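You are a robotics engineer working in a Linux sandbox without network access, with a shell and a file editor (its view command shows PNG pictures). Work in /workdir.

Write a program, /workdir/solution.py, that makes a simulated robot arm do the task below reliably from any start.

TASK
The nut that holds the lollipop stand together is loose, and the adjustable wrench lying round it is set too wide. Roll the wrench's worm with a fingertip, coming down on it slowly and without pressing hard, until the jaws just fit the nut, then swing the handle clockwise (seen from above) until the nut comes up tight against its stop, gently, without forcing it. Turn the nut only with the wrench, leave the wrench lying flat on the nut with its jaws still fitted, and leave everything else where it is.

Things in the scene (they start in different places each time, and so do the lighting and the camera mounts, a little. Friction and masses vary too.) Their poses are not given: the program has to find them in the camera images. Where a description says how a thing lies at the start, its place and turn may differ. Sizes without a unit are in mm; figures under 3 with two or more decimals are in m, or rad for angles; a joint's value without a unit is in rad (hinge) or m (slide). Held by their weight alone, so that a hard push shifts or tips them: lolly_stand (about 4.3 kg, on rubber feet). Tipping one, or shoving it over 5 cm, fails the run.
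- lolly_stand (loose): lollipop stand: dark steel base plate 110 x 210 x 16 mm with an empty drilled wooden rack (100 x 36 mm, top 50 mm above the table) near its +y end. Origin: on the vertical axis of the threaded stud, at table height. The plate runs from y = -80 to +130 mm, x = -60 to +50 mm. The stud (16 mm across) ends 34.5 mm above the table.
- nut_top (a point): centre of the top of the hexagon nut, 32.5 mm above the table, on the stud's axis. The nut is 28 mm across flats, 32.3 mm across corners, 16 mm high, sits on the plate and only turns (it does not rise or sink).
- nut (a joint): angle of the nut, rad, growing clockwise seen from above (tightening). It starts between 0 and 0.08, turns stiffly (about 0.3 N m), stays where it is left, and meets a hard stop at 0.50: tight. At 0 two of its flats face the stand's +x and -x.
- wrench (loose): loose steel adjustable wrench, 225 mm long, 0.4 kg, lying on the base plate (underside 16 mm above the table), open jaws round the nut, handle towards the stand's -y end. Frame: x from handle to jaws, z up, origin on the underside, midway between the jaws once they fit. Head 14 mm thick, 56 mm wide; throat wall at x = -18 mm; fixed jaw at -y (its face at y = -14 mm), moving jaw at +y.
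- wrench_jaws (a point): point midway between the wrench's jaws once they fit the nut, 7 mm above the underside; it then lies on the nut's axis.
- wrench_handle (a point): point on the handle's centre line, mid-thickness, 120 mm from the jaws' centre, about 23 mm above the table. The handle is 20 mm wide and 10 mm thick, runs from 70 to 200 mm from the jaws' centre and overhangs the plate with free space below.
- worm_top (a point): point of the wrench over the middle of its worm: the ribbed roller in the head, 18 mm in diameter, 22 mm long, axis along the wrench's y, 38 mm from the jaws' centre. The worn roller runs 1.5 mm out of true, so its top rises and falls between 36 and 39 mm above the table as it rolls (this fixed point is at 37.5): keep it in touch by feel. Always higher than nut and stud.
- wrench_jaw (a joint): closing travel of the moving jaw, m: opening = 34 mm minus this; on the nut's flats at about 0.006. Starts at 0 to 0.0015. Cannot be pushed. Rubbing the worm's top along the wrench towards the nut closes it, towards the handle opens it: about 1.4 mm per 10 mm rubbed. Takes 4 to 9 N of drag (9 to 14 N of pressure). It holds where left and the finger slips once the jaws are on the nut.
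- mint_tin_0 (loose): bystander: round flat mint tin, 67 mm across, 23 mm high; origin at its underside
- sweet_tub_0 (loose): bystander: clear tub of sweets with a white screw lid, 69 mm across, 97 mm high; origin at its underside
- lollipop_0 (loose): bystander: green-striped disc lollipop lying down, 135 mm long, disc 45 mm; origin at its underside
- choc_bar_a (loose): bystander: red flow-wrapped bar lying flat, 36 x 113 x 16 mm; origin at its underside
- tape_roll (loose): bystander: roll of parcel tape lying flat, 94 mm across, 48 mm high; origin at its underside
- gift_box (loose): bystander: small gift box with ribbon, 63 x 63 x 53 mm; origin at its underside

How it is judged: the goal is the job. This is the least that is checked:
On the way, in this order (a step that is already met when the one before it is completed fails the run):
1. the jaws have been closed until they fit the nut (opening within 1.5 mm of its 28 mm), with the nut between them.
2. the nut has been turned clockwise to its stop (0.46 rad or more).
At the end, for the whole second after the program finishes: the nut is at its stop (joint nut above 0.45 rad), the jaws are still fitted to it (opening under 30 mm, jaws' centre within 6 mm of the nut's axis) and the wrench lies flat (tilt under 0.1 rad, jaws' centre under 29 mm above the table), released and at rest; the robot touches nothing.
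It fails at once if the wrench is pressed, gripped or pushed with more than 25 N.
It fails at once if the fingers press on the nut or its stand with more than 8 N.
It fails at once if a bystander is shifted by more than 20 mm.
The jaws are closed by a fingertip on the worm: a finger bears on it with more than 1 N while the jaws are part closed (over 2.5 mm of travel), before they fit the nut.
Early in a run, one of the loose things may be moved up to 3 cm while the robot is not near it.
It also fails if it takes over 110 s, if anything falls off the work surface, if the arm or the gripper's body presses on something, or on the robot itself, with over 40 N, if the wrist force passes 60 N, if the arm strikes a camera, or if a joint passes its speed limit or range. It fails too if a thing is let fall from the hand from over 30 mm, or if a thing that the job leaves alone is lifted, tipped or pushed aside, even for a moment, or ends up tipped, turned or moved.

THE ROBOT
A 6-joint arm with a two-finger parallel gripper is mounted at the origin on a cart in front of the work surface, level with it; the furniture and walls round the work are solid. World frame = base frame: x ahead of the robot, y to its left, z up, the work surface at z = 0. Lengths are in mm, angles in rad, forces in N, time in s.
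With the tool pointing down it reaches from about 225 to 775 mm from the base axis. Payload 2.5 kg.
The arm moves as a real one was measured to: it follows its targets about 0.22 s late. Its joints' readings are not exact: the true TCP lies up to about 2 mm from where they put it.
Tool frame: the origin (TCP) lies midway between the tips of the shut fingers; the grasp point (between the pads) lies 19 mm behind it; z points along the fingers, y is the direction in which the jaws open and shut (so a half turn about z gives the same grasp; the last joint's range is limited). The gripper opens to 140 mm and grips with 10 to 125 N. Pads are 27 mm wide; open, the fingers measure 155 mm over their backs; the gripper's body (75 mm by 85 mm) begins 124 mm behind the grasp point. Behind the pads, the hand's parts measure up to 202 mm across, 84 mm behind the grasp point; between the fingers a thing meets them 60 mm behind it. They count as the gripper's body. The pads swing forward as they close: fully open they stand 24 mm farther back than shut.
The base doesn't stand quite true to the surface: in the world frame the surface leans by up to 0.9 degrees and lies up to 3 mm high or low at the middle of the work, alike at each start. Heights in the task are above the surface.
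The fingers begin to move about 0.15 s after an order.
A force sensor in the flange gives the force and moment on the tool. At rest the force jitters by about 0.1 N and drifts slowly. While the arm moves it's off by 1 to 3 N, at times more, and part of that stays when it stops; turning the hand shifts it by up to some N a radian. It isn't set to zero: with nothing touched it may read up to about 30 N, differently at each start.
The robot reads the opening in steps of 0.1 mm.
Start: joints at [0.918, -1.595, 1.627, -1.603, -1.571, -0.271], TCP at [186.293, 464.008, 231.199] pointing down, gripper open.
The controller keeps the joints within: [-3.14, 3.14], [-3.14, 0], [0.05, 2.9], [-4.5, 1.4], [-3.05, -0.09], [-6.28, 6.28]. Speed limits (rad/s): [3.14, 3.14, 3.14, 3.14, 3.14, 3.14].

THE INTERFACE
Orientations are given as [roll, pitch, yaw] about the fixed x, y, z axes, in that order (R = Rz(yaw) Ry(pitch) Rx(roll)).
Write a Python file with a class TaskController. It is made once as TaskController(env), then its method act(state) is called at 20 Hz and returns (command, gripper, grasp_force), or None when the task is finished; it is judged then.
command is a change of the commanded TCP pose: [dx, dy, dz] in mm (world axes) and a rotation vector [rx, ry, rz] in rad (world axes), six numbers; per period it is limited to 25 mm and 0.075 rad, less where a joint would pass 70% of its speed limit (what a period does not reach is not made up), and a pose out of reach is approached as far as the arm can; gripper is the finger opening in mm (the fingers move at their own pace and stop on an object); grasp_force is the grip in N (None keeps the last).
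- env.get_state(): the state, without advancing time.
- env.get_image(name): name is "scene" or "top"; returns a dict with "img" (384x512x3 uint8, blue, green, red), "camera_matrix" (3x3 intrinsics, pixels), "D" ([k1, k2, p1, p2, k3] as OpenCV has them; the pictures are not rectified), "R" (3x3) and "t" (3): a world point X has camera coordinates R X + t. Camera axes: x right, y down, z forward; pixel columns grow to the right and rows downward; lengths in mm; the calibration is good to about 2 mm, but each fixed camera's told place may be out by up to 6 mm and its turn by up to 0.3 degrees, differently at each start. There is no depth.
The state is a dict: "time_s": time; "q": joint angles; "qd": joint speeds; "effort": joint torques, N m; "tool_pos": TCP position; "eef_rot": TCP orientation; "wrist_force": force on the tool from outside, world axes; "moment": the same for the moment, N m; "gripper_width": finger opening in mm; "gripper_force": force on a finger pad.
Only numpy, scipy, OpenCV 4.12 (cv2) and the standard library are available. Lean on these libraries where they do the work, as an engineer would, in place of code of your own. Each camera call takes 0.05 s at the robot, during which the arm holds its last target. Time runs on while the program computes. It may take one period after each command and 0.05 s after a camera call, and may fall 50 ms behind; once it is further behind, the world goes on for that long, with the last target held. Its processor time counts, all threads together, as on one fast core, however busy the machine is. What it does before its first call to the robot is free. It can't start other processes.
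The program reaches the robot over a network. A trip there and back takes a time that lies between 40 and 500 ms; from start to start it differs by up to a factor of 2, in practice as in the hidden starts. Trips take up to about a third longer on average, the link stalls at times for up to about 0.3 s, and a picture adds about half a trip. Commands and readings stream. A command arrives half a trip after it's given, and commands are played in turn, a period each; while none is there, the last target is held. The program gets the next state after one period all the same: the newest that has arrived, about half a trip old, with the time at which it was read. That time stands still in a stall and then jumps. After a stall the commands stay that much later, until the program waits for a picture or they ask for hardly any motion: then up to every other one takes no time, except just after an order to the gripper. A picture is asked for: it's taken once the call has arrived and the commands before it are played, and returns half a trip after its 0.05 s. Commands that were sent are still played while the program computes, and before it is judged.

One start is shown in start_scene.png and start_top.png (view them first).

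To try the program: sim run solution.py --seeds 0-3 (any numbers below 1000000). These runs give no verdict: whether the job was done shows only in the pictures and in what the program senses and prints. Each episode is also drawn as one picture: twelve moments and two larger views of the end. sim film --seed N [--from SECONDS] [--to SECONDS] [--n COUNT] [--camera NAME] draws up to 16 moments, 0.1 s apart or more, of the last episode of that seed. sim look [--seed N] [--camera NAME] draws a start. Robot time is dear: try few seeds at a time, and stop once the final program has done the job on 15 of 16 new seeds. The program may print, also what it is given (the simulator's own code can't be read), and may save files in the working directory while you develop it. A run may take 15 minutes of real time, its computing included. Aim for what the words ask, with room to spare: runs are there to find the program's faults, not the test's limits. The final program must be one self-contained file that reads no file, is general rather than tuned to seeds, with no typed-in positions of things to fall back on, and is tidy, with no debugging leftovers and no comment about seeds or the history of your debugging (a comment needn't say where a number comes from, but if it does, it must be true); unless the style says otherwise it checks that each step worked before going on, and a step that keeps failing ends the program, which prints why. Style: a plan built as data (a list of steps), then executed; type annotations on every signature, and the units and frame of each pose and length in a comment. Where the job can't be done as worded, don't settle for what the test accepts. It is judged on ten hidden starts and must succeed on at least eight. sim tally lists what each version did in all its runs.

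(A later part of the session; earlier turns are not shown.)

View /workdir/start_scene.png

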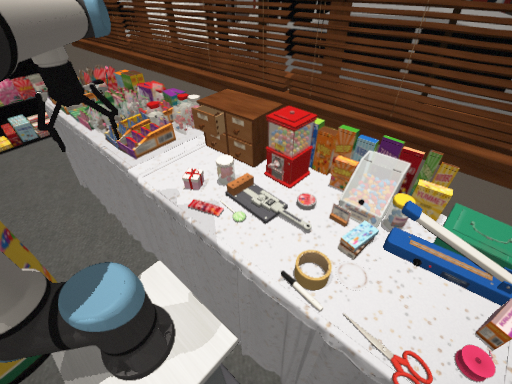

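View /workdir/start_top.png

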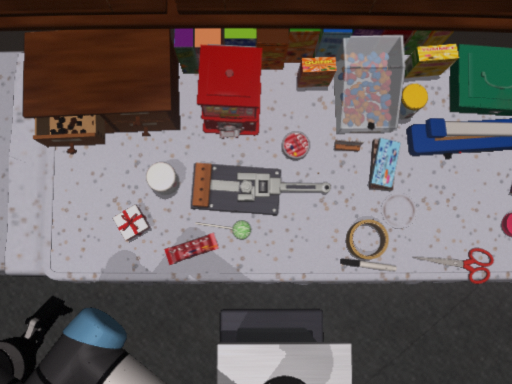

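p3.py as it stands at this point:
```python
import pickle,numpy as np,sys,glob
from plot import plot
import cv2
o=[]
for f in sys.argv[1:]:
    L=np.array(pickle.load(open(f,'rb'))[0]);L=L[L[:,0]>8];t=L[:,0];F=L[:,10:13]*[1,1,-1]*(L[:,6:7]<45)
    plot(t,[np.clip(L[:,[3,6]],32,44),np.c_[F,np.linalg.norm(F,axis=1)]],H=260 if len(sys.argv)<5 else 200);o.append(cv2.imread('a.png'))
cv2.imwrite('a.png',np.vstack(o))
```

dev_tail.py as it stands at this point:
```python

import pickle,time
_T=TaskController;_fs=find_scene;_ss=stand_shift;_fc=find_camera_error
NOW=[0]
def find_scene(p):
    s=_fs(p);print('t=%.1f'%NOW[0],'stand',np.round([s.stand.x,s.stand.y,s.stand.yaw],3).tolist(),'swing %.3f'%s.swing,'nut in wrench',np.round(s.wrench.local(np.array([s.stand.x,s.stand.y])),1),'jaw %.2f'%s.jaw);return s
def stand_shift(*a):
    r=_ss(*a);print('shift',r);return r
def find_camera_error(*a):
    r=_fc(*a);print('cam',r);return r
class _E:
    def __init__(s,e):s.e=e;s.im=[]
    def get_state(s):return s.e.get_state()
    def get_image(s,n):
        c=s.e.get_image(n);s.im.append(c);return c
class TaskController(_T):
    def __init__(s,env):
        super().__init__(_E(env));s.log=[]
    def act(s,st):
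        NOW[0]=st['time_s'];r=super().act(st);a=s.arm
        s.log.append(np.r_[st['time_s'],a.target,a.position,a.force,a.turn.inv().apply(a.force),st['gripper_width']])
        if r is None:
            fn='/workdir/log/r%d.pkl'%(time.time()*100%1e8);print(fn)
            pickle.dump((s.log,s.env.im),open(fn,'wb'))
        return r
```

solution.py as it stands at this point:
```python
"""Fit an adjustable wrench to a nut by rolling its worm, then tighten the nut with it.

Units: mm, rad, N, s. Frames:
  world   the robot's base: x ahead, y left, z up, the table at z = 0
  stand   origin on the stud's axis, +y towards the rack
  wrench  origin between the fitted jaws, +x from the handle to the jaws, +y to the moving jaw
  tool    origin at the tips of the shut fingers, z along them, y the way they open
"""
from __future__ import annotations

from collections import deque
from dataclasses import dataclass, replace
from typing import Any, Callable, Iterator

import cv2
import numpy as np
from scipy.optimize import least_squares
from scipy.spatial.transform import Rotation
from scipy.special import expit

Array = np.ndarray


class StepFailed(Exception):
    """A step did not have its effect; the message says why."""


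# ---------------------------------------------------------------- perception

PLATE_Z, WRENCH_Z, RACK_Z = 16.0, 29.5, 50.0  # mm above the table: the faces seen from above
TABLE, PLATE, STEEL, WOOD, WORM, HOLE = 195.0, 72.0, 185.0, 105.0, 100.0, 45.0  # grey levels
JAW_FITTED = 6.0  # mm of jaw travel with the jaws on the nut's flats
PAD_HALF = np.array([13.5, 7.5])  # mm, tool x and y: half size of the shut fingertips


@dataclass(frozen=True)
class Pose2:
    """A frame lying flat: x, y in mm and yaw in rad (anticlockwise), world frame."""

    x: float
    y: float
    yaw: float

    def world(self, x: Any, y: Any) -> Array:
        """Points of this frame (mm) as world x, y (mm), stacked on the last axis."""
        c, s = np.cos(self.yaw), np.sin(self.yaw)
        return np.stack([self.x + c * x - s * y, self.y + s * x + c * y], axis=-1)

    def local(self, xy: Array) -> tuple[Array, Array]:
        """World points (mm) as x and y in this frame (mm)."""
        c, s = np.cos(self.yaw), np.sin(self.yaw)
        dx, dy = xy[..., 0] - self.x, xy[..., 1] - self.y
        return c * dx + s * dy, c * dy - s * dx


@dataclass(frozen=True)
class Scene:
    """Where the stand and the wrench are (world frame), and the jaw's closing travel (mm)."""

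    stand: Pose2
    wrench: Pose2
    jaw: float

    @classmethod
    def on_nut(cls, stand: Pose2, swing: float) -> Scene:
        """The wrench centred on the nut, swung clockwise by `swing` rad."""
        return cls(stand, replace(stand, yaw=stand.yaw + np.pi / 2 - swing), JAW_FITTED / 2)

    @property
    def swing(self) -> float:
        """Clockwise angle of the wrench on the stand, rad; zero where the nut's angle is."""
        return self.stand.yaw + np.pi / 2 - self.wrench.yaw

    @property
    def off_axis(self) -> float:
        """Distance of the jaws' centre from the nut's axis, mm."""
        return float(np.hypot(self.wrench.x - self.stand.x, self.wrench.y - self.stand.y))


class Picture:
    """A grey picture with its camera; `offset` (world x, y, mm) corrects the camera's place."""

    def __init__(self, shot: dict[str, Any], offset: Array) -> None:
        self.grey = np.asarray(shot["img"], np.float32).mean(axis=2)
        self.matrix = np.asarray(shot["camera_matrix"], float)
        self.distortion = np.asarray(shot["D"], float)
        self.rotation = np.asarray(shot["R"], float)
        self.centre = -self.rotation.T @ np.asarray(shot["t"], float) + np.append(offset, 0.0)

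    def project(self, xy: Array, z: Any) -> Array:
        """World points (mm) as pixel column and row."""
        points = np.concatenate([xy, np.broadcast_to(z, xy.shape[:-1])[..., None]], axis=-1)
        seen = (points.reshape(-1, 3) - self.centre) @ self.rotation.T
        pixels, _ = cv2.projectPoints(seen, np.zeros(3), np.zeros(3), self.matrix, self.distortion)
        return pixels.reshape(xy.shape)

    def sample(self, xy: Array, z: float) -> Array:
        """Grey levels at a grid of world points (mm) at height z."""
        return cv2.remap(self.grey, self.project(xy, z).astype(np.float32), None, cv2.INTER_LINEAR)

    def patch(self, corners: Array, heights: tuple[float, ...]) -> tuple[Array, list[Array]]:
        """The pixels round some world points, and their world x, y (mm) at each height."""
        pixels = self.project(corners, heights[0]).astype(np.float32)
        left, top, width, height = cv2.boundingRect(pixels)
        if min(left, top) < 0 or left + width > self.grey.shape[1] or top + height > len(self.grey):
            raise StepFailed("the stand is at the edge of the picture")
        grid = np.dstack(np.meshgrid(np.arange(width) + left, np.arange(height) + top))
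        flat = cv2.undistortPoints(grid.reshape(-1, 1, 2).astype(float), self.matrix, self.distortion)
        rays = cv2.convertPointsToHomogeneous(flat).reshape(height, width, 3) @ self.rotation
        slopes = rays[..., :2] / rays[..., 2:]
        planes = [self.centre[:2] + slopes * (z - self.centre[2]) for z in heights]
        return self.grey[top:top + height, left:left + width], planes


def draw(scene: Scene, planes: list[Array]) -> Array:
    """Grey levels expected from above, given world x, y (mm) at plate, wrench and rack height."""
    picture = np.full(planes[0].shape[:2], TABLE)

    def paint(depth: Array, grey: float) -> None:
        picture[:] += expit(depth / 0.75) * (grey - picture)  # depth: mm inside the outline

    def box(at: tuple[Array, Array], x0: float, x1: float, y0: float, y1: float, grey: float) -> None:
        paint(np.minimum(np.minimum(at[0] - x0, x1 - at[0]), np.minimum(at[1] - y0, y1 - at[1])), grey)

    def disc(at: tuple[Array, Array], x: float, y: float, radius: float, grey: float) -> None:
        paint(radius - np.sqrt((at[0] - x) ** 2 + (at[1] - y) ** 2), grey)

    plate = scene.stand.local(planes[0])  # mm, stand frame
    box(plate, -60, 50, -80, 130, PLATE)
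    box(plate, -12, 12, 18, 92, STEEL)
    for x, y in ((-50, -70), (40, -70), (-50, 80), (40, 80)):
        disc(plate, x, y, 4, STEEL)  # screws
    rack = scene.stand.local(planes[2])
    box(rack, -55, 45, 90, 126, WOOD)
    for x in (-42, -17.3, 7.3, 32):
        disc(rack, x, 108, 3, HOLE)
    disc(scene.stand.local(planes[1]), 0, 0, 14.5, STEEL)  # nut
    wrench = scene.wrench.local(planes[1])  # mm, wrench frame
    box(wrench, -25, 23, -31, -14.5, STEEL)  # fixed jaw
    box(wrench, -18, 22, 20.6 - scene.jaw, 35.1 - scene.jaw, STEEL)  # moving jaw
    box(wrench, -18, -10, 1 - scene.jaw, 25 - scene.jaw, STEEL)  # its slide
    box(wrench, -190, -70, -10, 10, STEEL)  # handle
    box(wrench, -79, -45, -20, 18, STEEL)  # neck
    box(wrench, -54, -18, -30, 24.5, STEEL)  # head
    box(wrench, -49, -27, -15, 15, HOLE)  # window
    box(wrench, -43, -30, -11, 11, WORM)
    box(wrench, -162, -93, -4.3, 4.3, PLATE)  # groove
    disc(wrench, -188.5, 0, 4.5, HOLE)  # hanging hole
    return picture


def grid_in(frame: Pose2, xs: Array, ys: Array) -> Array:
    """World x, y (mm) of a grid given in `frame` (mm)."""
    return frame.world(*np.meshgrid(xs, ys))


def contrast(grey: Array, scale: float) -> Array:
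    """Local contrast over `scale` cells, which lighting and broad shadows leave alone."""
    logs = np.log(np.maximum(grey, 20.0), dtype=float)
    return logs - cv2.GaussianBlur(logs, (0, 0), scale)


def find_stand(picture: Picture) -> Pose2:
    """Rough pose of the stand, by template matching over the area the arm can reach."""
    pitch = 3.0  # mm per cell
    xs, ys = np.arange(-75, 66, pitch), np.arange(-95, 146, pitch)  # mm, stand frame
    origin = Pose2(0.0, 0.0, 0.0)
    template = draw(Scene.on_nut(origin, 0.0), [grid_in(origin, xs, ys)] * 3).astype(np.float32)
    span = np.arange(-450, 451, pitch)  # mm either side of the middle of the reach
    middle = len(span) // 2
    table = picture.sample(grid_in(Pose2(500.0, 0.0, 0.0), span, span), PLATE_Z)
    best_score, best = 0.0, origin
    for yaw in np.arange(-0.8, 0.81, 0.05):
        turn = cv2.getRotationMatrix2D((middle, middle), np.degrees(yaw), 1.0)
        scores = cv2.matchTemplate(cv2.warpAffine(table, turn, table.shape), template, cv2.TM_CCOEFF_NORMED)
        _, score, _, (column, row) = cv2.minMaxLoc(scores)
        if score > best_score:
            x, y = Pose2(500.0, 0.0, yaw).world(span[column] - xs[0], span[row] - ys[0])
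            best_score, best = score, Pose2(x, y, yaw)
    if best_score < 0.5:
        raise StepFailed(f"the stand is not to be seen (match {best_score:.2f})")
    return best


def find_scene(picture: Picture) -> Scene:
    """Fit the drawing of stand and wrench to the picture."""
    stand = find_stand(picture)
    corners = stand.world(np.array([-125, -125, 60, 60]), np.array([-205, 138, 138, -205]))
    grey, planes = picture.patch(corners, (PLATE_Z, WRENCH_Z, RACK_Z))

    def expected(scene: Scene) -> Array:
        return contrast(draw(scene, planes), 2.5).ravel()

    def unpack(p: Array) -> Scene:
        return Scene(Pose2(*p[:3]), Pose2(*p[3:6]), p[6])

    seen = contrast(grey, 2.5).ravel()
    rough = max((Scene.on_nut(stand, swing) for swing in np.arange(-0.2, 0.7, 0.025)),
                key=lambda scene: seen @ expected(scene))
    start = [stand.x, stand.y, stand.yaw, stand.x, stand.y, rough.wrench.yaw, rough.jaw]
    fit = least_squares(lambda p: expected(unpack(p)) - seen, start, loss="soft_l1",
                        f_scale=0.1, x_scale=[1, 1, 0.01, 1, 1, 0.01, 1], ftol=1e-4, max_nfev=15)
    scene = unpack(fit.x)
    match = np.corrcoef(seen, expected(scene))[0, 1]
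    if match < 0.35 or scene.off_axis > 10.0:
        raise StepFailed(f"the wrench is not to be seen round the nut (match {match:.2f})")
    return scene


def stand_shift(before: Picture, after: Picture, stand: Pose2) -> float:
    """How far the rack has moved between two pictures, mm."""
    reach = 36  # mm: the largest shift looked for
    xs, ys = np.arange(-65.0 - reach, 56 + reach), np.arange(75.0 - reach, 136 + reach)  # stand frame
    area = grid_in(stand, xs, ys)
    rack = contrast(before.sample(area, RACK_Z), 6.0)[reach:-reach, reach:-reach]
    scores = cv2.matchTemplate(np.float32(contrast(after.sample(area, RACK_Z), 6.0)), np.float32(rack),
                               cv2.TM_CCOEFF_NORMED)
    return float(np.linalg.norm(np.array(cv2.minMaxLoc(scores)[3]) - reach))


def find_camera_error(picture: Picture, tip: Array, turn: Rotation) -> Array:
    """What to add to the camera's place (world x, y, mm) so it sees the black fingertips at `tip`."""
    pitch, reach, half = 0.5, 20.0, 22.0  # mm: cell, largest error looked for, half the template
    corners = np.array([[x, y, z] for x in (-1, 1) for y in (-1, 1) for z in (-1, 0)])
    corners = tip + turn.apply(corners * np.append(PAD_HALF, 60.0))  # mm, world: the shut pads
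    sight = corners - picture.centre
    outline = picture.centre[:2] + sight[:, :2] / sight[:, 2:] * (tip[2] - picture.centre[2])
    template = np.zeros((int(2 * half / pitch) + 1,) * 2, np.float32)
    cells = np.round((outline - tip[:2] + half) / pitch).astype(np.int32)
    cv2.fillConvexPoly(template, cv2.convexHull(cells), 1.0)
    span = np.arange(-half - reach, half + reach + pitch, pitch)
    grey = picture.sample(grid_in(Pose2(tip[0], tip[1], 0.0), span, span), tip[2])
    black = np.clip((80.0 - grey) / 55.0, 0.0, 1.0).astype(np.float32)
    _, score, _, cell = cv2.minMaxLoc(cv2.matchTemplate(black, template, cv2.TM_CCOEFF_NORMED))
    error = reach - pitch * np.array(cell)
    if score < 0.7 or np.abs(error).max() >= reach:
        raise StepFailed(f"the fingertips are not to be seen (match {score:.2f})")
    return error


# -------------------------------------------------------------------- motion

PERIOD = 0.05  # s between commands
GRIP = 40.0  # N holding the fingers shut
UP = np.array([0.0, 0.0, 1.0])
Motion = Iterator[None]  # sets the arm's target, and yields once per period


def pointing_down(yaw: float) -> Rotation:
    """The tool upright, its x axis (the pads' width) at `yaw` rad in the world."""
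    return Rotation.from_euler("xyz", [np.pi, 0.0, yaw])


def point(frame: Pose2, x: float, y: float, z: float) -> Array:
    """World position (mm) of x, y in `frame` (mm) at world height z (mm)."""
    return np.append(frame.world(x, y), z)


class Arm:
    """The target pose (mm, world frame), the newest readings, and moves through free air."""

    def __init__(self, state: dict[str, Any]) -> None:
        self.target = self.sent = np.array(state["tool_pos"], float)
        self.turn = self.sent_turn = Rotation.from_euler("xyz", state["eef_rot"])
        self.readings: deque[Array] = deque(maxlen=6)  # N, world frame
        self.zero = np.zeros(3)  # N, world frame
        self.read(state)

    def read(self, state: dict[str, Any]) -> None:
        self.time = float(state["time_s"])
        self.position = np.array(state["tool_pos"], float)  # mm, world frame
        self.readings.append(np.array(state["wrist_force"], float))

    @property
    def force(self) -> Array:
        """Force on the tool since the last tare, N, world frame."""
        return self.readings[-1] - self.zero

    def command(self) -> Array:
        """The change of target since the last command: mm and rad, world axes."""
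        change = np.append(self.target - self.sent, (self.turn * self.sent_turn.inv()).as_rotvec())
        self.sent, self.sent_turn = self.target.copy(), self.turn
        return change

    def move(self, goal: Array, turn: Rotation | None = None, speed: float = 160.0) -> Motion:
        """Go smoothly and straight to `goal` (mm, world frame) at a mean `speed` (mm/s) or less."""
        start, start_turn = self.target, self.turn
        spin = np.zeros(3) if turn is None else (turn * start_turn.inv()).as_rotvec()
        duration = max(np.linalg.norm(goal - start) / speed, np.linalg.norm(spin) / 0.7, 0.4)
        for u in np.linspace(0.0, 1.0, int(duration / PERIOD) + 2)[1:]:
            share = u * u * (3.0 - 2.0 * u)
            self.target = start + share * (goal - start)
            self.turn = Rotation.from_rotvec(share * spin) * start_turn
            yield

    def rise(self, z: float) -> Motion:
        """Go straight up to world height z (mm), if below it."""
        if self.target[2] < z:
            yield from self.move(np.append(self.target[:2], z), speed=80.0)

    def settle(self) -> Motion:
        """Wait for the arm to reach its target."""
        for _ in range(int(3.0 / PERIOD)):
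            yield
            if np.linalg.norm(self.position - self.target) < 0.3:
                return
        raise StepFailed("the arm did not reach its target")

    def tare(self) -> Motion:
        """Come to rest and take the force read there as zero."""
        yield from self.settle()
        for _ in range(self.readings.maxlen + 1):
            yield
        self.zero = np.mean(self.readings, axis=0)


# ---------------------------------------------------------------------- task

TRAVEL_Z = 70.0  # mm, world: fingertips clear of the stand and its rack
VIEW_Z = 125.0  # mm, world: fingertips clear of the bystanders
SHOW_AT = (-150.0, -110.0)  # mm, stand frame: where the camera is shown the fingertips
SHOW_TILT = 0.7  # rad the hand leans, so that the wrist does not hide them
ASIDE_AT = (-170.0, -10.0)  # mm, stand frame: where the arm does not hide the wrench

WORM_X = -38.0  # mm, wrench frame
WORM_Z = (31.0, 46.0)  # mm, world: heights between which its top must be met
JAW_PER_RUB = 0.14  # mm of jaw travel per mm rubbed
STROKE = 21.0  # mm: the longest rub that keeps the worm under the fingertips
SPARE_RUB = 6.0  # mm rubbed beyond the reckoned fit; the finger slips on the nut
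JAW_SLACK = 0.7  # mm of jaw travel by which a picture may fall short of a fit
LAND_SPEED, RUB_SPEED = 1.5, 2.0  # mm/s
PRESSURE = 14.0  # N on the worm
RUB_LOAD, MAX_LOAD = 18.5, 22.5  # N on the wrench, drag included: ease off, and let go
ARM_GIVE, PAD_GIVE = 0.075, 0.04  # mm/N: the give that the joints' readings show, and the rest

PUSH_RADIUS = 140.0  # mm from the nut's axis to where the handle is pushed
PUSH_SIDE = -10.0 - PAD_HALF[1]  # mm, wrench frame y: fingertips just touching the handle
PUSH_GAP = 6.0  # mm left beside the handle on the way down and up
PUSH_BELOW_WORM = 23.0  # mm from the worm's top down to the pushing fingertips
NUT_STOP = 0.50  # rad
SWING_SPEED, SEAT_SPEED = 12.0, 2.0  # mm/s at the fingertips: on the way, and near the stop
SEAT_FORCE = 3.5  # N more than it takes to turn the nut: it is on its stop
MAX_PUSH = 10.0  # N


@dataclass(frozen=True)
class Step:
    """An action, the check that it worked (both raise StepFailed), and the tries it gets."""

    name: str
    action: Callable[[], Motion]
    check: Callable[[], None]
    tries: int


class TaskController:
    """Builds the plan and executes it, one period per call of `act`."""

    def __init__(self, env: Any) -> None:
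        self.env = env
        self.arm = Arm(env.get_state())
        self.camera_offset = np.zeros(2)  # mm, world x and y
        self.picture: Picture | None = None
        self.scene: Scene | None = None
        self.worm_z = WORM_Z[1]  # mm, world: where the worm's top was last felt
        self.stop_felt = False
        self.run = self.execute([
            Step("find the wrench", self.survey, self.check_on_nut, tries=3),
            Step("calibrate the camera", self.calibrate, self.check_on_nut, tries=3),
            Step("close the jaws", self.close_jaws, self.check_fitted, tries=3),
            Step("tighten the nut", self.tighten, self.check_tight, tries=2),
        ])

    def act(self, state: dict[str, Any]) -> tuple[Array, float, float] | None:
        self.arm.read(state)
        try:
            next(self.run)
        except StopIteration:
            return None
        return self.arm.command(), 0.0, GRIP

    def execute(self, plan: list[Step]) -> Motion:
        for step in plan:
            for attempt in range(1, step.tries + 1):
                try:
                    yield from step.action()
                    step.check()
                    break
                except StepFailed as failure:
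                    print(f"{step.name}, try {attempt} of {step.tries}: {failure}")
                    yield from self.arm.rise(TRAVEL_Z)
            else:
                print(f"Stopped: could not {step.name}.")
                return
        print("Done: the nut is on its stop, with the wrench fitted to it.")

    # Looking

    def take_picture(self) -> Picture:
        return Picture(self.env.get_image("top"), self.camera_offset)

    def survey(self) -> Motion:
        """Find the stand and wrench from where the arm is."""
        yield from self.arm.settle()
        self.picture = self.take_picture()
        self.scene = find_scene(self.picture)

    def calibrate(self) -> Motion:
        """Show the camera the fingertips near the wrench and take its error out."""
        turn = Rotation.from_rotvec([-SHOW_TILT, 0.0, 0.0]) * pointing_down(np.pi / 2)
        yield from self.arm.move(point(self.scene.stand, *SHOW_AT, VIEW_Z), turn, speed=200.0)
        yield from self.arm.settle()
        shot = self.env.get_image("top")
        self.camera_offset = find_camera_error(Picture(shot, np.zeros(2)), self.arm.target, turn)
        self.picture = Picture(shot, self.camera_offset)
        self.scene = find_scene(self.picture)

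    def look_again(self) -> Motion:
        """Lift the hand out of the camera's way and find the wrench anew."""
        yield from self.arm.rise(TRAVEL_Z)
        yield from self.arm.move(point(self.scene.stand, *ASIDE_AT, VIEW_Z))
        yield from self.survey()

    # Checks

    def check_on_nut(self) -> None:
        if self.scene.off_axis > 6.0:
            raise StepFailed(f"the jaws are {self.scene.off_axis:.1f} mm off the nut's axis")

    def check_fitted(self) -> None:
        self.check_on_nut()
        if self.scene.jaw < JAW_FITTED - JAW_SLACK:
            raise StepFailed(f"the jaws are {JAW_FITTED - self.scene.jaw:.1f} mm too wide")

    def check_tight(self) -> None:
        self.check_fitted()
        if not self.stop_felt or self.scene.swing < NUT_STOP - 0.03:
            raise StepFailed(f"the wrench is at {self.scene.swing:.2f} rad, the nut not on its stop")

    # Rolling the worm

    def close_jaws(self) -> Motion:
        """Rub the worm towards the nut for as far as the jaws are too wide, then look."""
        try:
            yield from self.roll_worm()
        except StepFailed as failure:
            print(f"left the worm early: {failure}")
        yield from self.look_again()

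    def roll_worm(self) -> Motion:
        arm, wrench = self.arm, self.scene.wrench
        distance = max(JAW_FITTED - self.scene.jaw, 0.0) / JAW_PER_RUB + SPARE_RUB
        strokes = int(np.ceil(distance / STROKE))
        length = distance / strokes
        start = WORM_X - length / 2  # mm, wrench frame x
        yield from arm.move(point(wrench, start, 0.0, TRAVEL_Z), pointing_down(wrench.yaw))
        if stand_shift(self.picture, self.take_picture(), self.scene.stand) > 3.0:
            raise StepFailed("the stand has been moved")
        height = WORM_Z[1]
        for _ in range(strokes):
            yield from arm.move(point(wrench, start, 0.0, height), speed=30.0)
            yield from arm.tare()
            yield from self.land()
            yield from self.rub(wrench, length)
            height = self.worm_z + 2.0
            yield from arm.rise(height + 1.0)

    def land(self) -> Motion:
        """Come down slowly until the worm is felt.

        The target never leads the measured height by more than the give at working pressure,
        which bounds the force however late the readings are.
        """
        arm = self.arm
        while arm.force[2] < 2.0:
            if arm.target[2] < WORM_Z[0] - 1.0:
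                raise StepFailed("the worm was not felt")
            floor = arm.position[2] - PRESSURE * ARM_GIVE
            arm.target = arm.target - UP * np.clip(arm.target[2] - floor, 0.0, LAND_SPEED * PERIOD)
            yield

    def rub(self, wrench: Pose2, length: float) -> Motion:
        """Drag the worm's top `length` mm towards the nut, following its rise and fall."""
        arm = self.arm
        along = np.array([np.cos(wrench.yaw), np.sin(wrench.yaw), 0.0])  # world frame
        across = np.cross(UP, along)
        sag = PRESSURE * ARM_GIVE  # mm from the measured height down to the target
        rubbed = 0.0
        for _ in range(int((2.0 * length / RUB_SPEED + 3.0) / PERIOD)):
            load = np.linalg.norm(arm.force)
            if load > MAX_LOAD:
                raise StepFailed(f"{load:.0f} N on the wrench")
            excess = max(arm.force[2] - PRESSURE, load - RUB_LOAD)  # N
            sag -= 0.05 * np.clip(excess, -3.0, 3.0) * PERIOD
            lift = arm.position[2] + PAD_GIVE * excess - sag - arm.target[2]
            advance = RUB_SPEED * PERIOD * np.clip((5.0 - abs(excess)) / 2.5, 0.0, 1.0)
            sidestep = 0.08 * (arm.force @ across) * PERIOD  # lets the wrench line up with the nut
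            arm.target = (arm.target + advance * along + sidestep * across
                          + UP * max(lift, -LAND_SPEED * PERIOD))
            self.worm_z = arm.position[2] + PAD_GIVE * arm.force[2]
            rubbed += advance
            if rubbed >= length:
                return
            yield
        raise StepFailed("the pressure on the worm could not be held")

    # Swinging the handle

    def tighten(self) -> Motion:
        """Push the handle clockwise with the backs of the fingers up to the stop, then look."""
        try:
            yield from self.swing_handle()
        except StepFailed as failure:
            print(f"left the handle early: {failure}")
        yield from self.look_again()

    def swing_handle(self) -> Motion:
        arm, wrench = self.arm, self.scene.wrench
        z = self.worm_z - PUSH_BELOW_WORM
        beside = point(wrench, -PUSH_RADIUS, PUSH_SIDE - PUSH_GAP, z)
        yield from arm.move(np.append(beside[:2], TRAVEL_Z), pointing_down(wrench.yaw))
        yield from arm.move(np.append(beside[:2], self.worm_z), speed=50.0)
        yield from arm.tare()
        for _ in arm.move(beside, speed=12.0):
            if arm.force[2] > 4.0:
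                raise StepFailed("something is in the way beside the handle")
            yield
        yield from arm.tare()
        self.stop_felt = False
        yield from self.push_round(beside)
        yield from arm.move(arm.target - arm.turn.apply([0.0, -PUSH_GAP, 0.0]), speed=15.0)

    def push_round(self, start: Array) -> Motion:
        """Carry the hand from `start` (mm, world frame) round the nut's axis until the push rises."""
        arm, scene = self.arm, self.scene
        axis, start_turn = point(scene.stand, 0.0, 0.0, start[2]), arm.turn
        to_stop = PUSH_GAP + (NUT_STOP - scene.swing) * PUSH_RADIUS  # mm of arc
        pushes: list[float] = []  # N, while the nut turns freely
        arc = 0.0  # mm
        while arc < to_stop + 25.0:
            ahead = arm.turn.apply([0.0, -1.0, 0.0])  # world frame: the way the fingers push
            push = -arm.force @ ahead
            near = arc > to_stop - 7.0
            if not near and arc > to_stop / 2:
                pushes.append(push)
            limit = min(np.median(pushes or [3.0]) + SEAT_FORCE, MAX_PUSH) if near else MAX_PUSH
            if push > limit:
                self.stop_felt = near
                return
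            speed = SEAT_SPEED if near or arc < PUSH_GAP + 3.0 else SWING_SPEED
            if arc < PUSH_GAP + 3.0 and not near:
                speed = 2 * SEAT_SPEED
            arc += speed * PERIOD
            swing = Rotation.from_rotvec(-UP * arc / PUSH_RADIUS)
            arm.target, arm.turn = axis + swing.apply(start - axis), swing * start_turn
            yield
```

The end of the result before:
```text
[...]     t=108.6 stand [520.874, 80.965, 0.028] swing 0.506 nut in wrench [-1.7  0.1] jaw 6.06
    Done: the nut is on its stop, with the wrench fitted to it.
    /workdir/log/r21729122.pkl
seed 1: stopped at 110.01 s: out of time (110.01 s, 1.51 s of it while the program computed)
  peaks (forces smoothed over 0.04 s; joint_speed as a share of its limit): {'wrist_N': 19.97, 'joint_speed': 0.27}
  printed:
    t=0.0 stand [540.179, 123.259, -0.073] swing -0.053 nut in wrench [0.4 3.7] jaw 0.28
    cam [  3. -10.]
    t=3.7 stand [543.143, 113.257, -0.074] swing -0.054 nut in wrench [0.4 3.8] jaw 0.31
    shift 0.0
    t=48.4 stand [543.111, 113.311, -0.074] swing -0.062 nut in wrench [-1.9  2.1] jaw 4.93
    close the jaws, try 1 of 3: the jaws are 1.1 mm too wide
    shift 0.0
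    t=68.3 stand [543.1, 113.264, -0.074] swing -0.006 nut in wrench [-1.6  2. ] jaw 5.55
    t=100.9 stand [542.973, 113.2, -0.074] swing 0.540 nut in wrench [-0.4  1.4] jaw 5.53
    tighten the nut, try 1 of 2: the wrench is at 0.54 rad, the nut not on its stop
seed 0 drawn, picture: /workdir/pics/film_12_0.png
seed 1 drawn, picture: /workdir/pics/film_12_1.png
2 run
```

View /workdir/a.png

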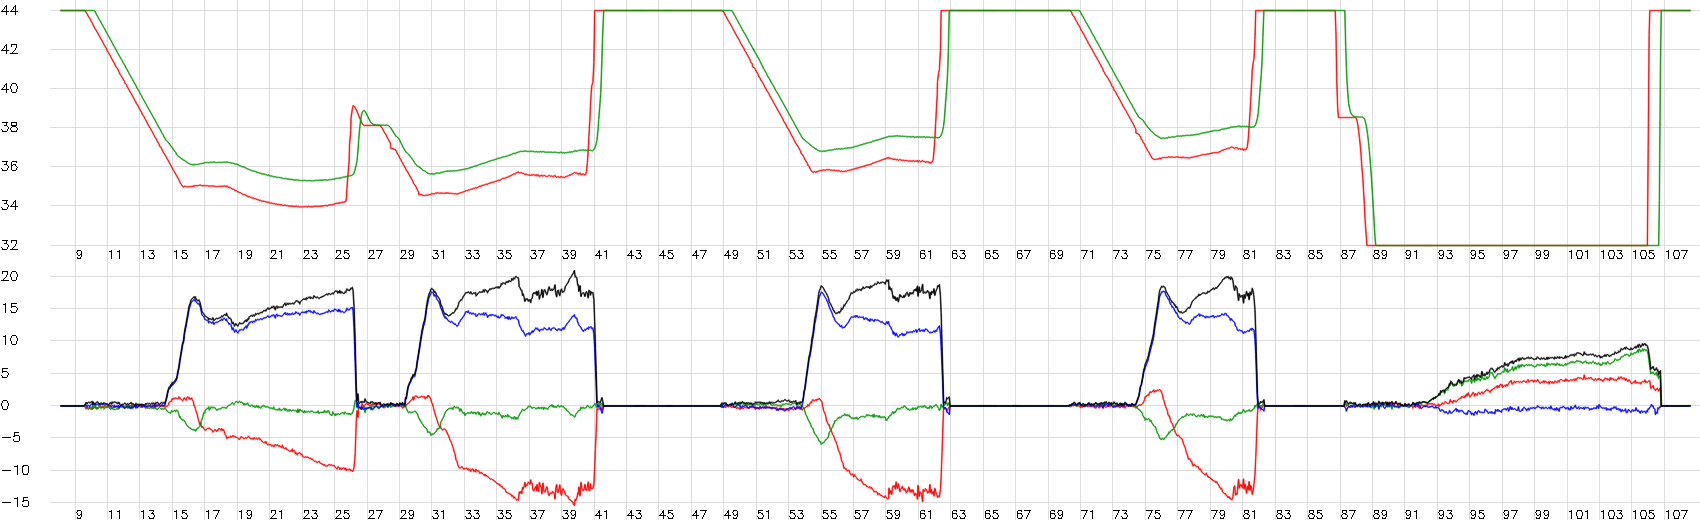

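```bash
cd /workdir; python3 - <<'E'
s=open('solution.py').read()
a=s.index("    def roll_worm");b=s.index("    def land")
s=s[:a]+'''    def roll_worm(self) -> Motion:
        """Rub in strokes; the first also drags the wrench square to the nut's flats."""
        arm, wrench = self.arm, self.scene.wrench
        square = Scene.on_nut(self.scene.stand, NUT_START).wrench
        worm_x, worm_y = square.local(wrench.world(WORM_X, 0.0))  # mm, frame of the squared wrench
        distance = max(JAW_FITTED - self.scene.jaw, 0.0) / JAW_PER_RUB + SPARE_RUB
        strokes = int(np.ceil(distance / STROKE))
        length = distance / strokes
        yield from arm.move(point(square, worm_x - length / 2, worm_y, TRAVEL_Z), pointing_down(square.yaw))
        if stand_shift(self.picture, self.take_picture(), self.scene.stand) > 3.0:
            raise StepFailed("the stand has been moved")
        for stroke in range(strokes):
            above = min(self.worm_z + 1.5, WORM_Z[1])
            yield from arm.move(point(square, worm_x - length / 2, worm_y, above), speed=30.0)
            yield from arm.tare()
            yield from self.land()
            yield from self.rub(square, length, -worm_y, rock=stroke == strokes - 1)
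            yield from arm.rise(self.worm_z + 2.5)
            worm_x, worm_y = WORM_X + THROAT_PLAY, 0.0

'''+s[b:]
a=s.index("    def rub(");b=s.index("    # Swinging the handle")
s=s[:a]+'''    def rub(self, frame: Pose2, length: float, drift: float, rock: bool) -> Motion:
        """Drag the worm's top `length` mm along x and `drift` mm along y of `frame`, by feel.

        With `rock`, the stroke ends by swaying sideways, since jaws that meet the nut askew
        wedge on its corners short of the flats.
        """
        arm, touch = self.arm, self.arm.position
        along = np.array([np.cos(frame.yaw), np.sin(frame.yaw), 0.0])  # world frame
        across = np.cross(UP, along)
        sag = PRESSURE * ARM_GIVE  # mm from the measured height down to the target
        rubbed = trim = 0.0  # mm along; mm across that make up for the arm's give
        for _ in range(int((2.0 * length / RUB_SPEED + 3.0) / PERIOD)):
            load = np.linalg.norm(arm.force)
            if load > MAX_LOAD:
                raise StepFailed(f"{load:.0f} N on the wrench")
            excess = max(arm.force[2] - PRESSURE, load - RUB_LOAD)  # N
            if rubbed > 0.0:
                sag -= 0.05 * np.clip(excess, -3.0, 3.0) * PERIOD
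            rubbed += RUB_SPEED * PERIOD * np.clip((5.0 - abs(excess)) / 2.5, 0.0, 1.0)
            side = drift * min(rubbed / length * 1.5, 1.0)
            trim += 0.4 * (side - (arm.position - touch) @ across) * PERIOD
            if rock:
                side += ROCK * np.sin(2 * np.pi * max(rubbed - max(length - ROCK_OVER, 0.0), 0.0) / ROCK_WAVE)
            z = max(arm.position[2] + PAD_GIVE * excess - sag, arm.target[2] - PRESS_SPEED * PERIOD)
            arm.target = np.append((touch + rubbed * along + (side + trim) * across)[:2], z)
            self.worm_z = arm.position[2] + PAD_GIVE * arm.force[2]
            if rubbed >= length:
                return
            yield
        raise StepFailed("the pressure on the worm could not be held")

'''+s[b:]
a=s.index("    def swing_handle")
s=s[:a]+'''    def swing_handle(self) -> Motion:
        """The hand keeps its heading, as turning it shifts the force reading: one pad edge pushes."""
        arm, wrench = self.arm, self.scene.wrench
        turn = pointing_down(wrench.yaw)
        edge = turn.apply([PAD_HALF[0], -PAD_HALF[1], 0.0])  # mm, world: TCP to the pushing edge
        beside = point(wrench, -PUSH_RADIUS, HANDLE_SIDE - PUSH_GAP, self.worm_z - PUSH_BELOW_WORM) - edge
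        yield from arm.move(np.append(beside[:2], TRAVEL_Z), turn)
        yield from arm.move(np.append(beside[:2], self.worm_z - 4.0), speed=50.0)
        yield from arm.tare()
        for _ in arm.move(beside, speed=15.0):
            if arm.force[2] > 4.0:
                raise StepFailed("something is in the way beside the handle")
            yield
        yield from arm.tare()
        yield from self.push_round(edge)

    def push_round(self, edge: Array) -> Motion:
        """Carry the pad's `edge` (mm from the TCP, world axes) round the nut until the push rises."""
        arm, scene = self.arm, self.scene
        axis = point(scene.stand, 0.0, 0.0, arm.target[2])
        spoke = arm.target + edge - axis  # mm, world axes
        normal = np.array([-np.sin(scene.wrench.yaw), np.cos(scene.wrench.yaw), 0.0])
        to_stop = PUSH_GAP + (NUT_STOP - scene.swing) * PUSH_RADIUS  # mm of arc
        pushes: list[float] = []  # N, while the nut turns freely
        arc = 0.0  # mm
        while arc < to_stop + 20.0:
            near = arc > to_stop - SEAT_ZONE
            arc += PERIOD * (SEAT_SPEED if near else SWING_SPEED * np.clip(arc / (3 * PUSH_GAP), 0.4, 1.0))
            swing = Rotation.from_rotvec(-UP * arc / PUSH_RADIUS)
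            arm.target = axis + swing.apply(spoke) - edge
            yield
            push = -arm.force @ swing.apply(normal)
            if not near and arc > max(to_stop / 2, 3 * PUSH_GAP):
                pushes.append(push)
            if push > min(np.median(pushes or [TURN_FORCE]) + SEAT_FORCE, MAX_PUSH):
                self.stop_felt = near
                break
        yield from arm.move(arm.target - PUSH_GAP * swing.apply(normal), speed=12.0)
'''
s=s.replace("WORM_Z = (31.0, 46.0)","THROAT_PLAY = 2.0  # mm that the first rub slides the wrench, until its throat meets the nut\nWORM_Z = (31.0, 44.0)")
s=s.replace("LAND_SPEED, RUB_SPEED = 1.5, 2.0  # mm/s","""LAND_SPEED, PRESS_SPEED, RUB_SPEED = 1.5, 0.8, 2.2  # mm/s
ROCK, ROCK_WAVE, ROCK_OVER = 2.0, 6.0, 12.0  # mm: sway each way, rub per sway, rub spent swaying
NUT_START = 0.04  # rad: the middle of the range that the nut starts in""")
s=s.replace("PUSH_RADIUS = 140.0","PUSH_RADIUS = 130.0").replace("PUSH_SIDE = -10.0 - PAD_HALF[1]  # mm, wrench frame y: fingertips just touching the handle","HANDLE_SIDE = -10.0  # mm, wrench frame y: the face that is pushed")
s=s.replace("SEAT_FORCE =","SEAT_ZONE = 6.0  # mm of arc before the expected stop that count as near it\nTURN_FORCE = 3.0  # N expected to turn the nut, until it has been measured\nSEAT_FORCE =")
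open('solution.py','w').write(s)
d=open('dev_tail.py').read()
d=d.replace("if r is None:","if r is None or (st['time_s']>108 and not hasattr(s,'d')):\n            s.d=1")
open('dev_tail.py','w').write(d)
E
cat solution.py dev_tail.py > dev.py; sim run dev.py --seeds 0-2 | tee out; python3 p3.py $(grep -o '/workdir/log/r.*pkl' out)
```

View /workdir/a.png

```text
seed 0: ran (80.45 s, 1.32 s of it while the program computed)
  peaks (forces smoothed over 0.04 s; joint_speed as a share of its limit): {'wrist_N': 24.59, 'joint_speed': 0.29}
  printed:
    t=0.0 stand [525.42, 82.452, 0.029] swing -0.029 nut in wrench [-0.1  3.4] jaw 1.15
    cam [-4.5 -1.5]
    t=4.2 stand [520.902, 80.963, 0.029] swing -0.029 nut in wrench [-0.1  3.4] jaw 1.21
    shift 0.0
    left the worm early: 23 N on the wrench
    t=36.8 stand [520.894, 81.022, 0.029] swing 0.073 nut in wrench [-2.1  1.5] jaw 5.29
    close the jaws, try 1 of 3: the jaws are 0.7 mm too wide
    shift 0.0
    left the worm early: 23 N on the wrench
    t=52.2 stand [520.897, 81.019, 0.029] swing 0.046 nut in wrench [-2.2  1.3] jaw 5.69
    t=78.3 stand [520.875, 80.977, 0.028] swing 0.498 nut in wrench [-1.2  0.3] jaw 5.98
    Done: the nut is on its stop, with the wrench fitted to it.
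    /workdir/log/r21756467.pkl
seed 1: ran (96.72 s, 1.54 s of it while the program computed)
  peaks (forces smoothed over 0.04 s; joint_speed as a share of its limit): {'wrist_N': 23.62, 'joint_speed': 0.27}
  printed:
    t=0.0 stand [540.179, 123.259, -0.073] swing -0.053 nut in wrench [0.4 3.7] jaw 0.28
    cam [  3. -10.]
    t=3.7 stand [543.143, 113.257, -0.074] swing -0.054 nut in wrench [0.4 3.8] jaw 0.31
    shift 0.0
    left the worm early: 23 N on the wrench
    t=47.2 stand [543.098, 113.244, -0.073] swing 0.087 nut in wrench [-1.8  1.8] jaw 5.81
    t=74.8 stand [542.954, 113.213, -0.074] swing 0.527 nut in wrench [-1.2  1.3] jaw 5.80
    tighten the nut, try 1 of 2: the wrench is at 0.53 rad, the nut not on its stop
    t=94.6 stand [543.01, 113.222, -0.073] swing 0.520 nut in wrench [0.  1.4] jaw 5.63
    tighten the nut, try 2 of 2: the wrench is at 0.52 rad, the nut not on its stop
    Stopped: could not tighten the nut.
    /workdir/log/r21759761.pkl
seed 2: ran (95.44 s, 1.52 s of it while the program computed)
  peaks (forces smoothed over 0.04 s; joint_speed as a share of its limit): {'wrist_N': 23.8, 'joint_speed': 0.3}
  printed:
    t=0.0 stand [517.352, 69.811, -0.073] swing 0.065 nut in wrench [-0.6  3. ] jaw 0.78
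    cam [-6.  -2.5]
    t=3.8 stand [511.32, 67.264, -0.073] swing 0.064 nut in wrench [-0.7  3. ] jaw 0.82
    shift 0.0
    left the worm early: 23 N on the wrench
    t=40.9 stand [511.315, 67.25, -0.073] swing 0.102 nut in wrench [-2.6  1.4] jaw 4.92
    close the jaws, try 1 of 3: the jaws are 1.1 mm too wide
    shift 0.0
    left the worm early: 23 N on the wrench
    t=52.2 stand [511.296, 67.097, -0.073] swing 0.064 nut in wrench [-2.6  1.4] jaw 5.16
    close the jaws, try 2 of 3: the jaws are 0.8 mm too wide
    shift 0.0
    left the worm early: 23 N on the wrench
    t=67.7 stand [511.292, 67.109, -0.073] swing 0.019 nut in wrench [-3.   0.8] jaw 6.12
    t=93.5 stand [511.239, 67.056, -0.074] swing 0.497 nut in wrench [-2.4 -0.3] jaw 5.93
    Done: the nut is on its stop, with the wrench fitted to it.
    /workdir/log/r21760305.pkl
seed 0 drawn, picture: /workdir/pics/film_15_0.png
seed 1 drawn, picture: /workdir/pics/film_15_1.png
seed 2 drawn, picture: /workdir/pics/film_15_2.png
3 run
```

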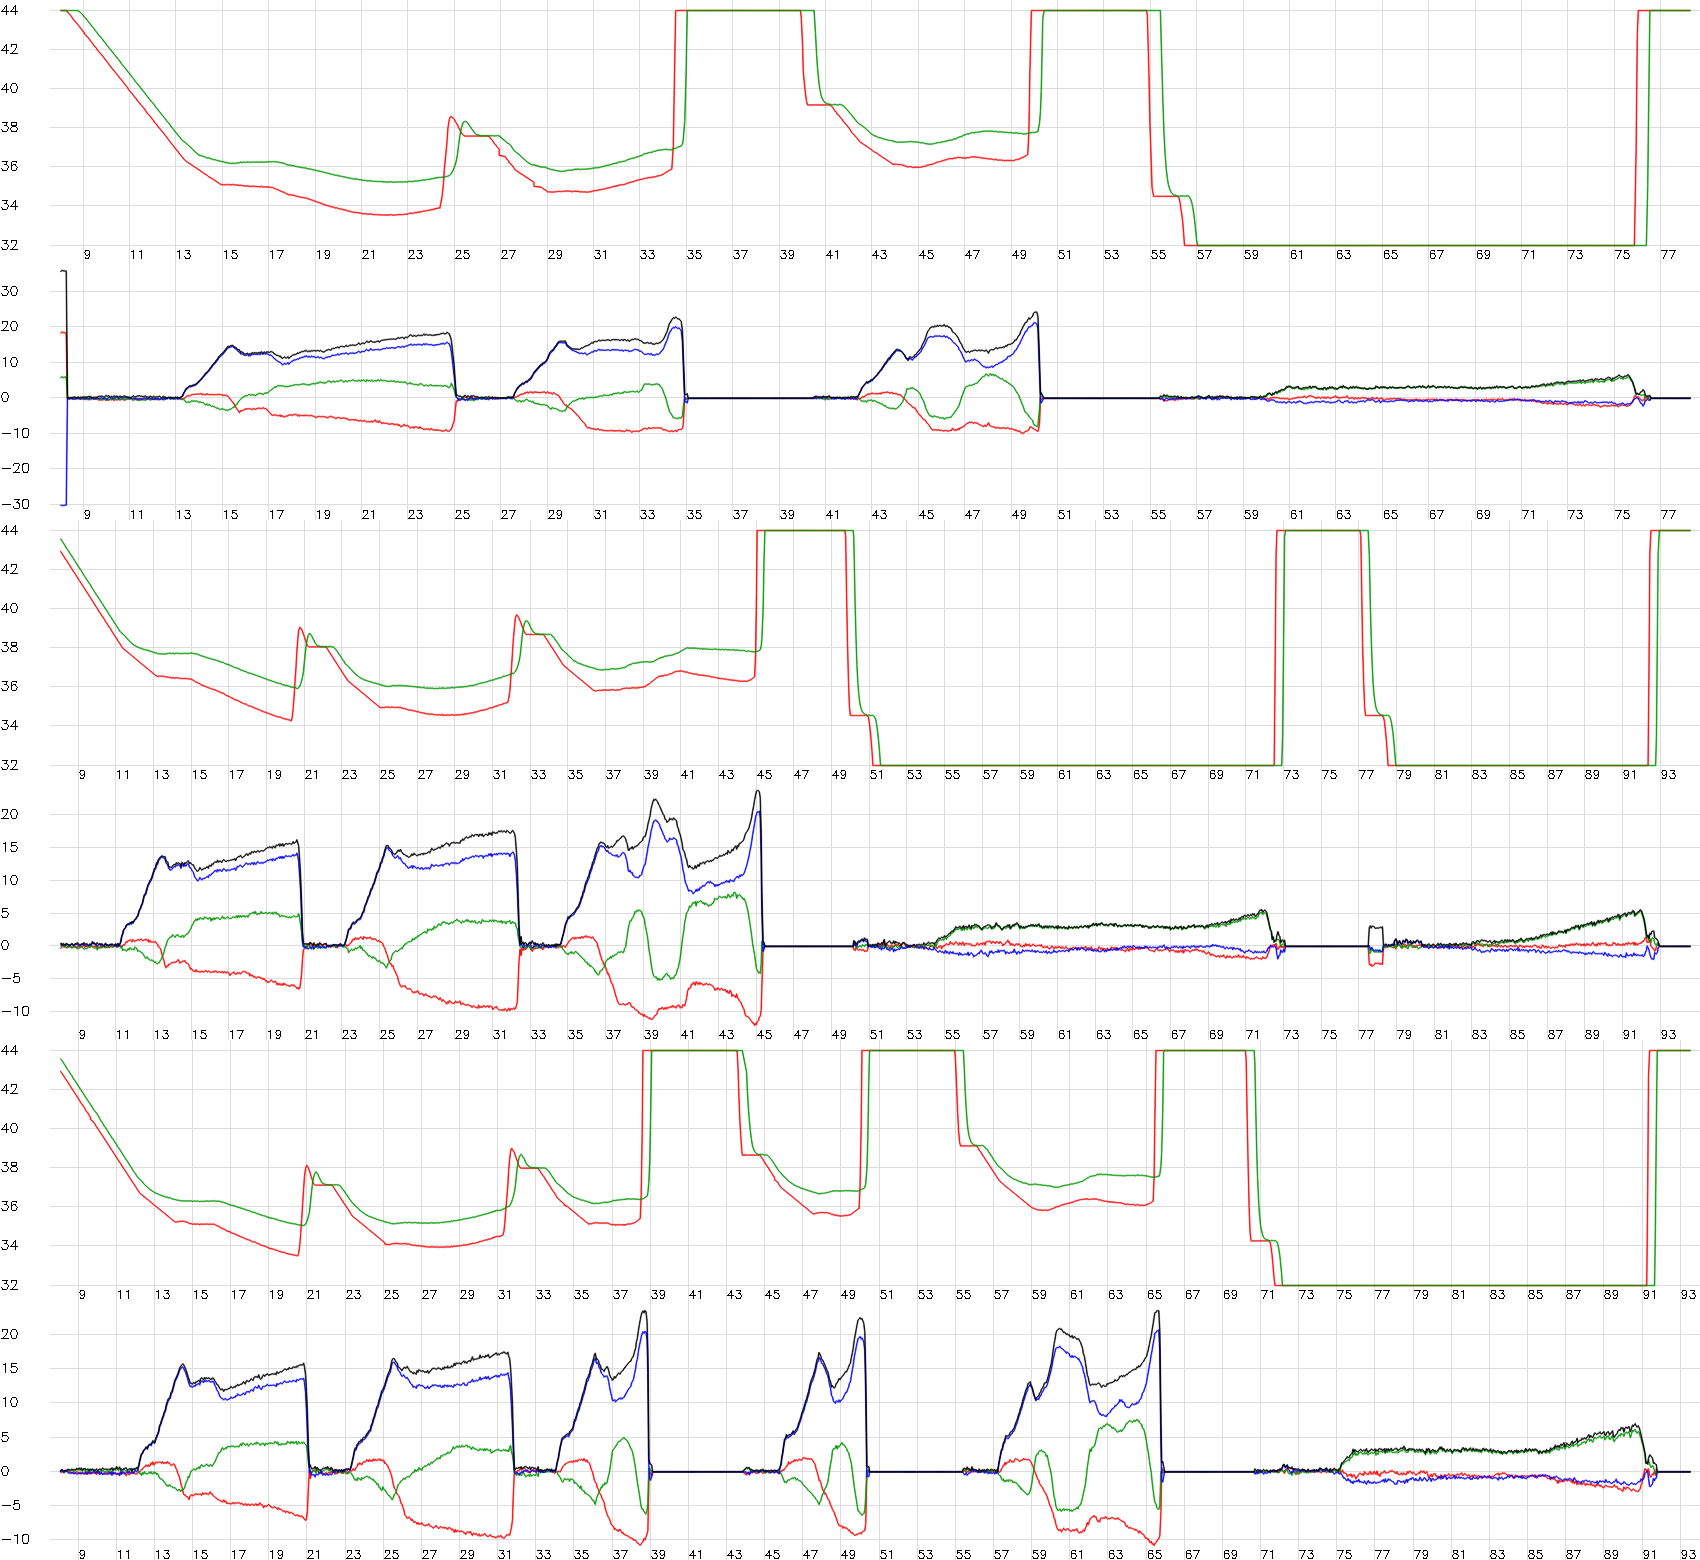

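```bash
cd /workdir; cat > reg.py <<'E'
import pickle,numpy as np,glob
for f in sorted(glob.glob('log/r*.pkl')):
    L=np.array(pickle.load(open(f,'rb'))[0])
    for d in(9,11,13):
        A=L[d:];C=L[:-d];m=(A[:,9]>8)&(A[:,9]<25)&(A[:,6]<40)&(A[:,0]>10)&(abs(A[:,3]-C[:,3])<.8)
        r=A[m,4:6]/np.linalg.norm(A[m,4:6],axis=1)[:,None]
        X=np.c_[A[m,9],(A[m,7:9]*r).sum(1),r[:,0]*A[m,8]-r[:,1]*A[m,7]];y=A[m,6]-C[m,3]
        c=np.linalg.lstsq(X,y,rcond=None)[0];print(f,d,c.round(3),np.std(X@c-y).round(3))
E
python3 reg.py
```

```text
log/r21729122.pkl 9 [ 0.089  0.087 -0.015] 0.042
log/r21729122.pkl 11 [ 0.086  0.085 -0.019] 0.036
log/r21729122.pkl 13 [ 0.083  0.084 -0.023] 0.055
log/r21756467.pkl 9 [ 0.09   0.085 -0.008] 0.034
log/r21756467.pkl 11 [ 0.085  0.08  -0.018] 0.033
log/r21756467.pkl 13 [ 0.08   0.075 -0.028] 0.042
log/r21759761.pkl 9 [ 0.086  0.079 -0.02 ] 0.034
log/r21759761.pkl 11 [ 0.081  0.072 -0.029] 0.046
log/r21759761.pkl 13 [ 0.075  0.065 -0.038] 0.062
log/r21760305.pkl 9 [ 0.078  0.073 -0.027] 0.031
log/r21760305.pkl 11 [ 0.072  0.066 -0.037] 0.042
log/r21760305.pkl 13 [ 0.066  0.058 -0.047] 0.055
```

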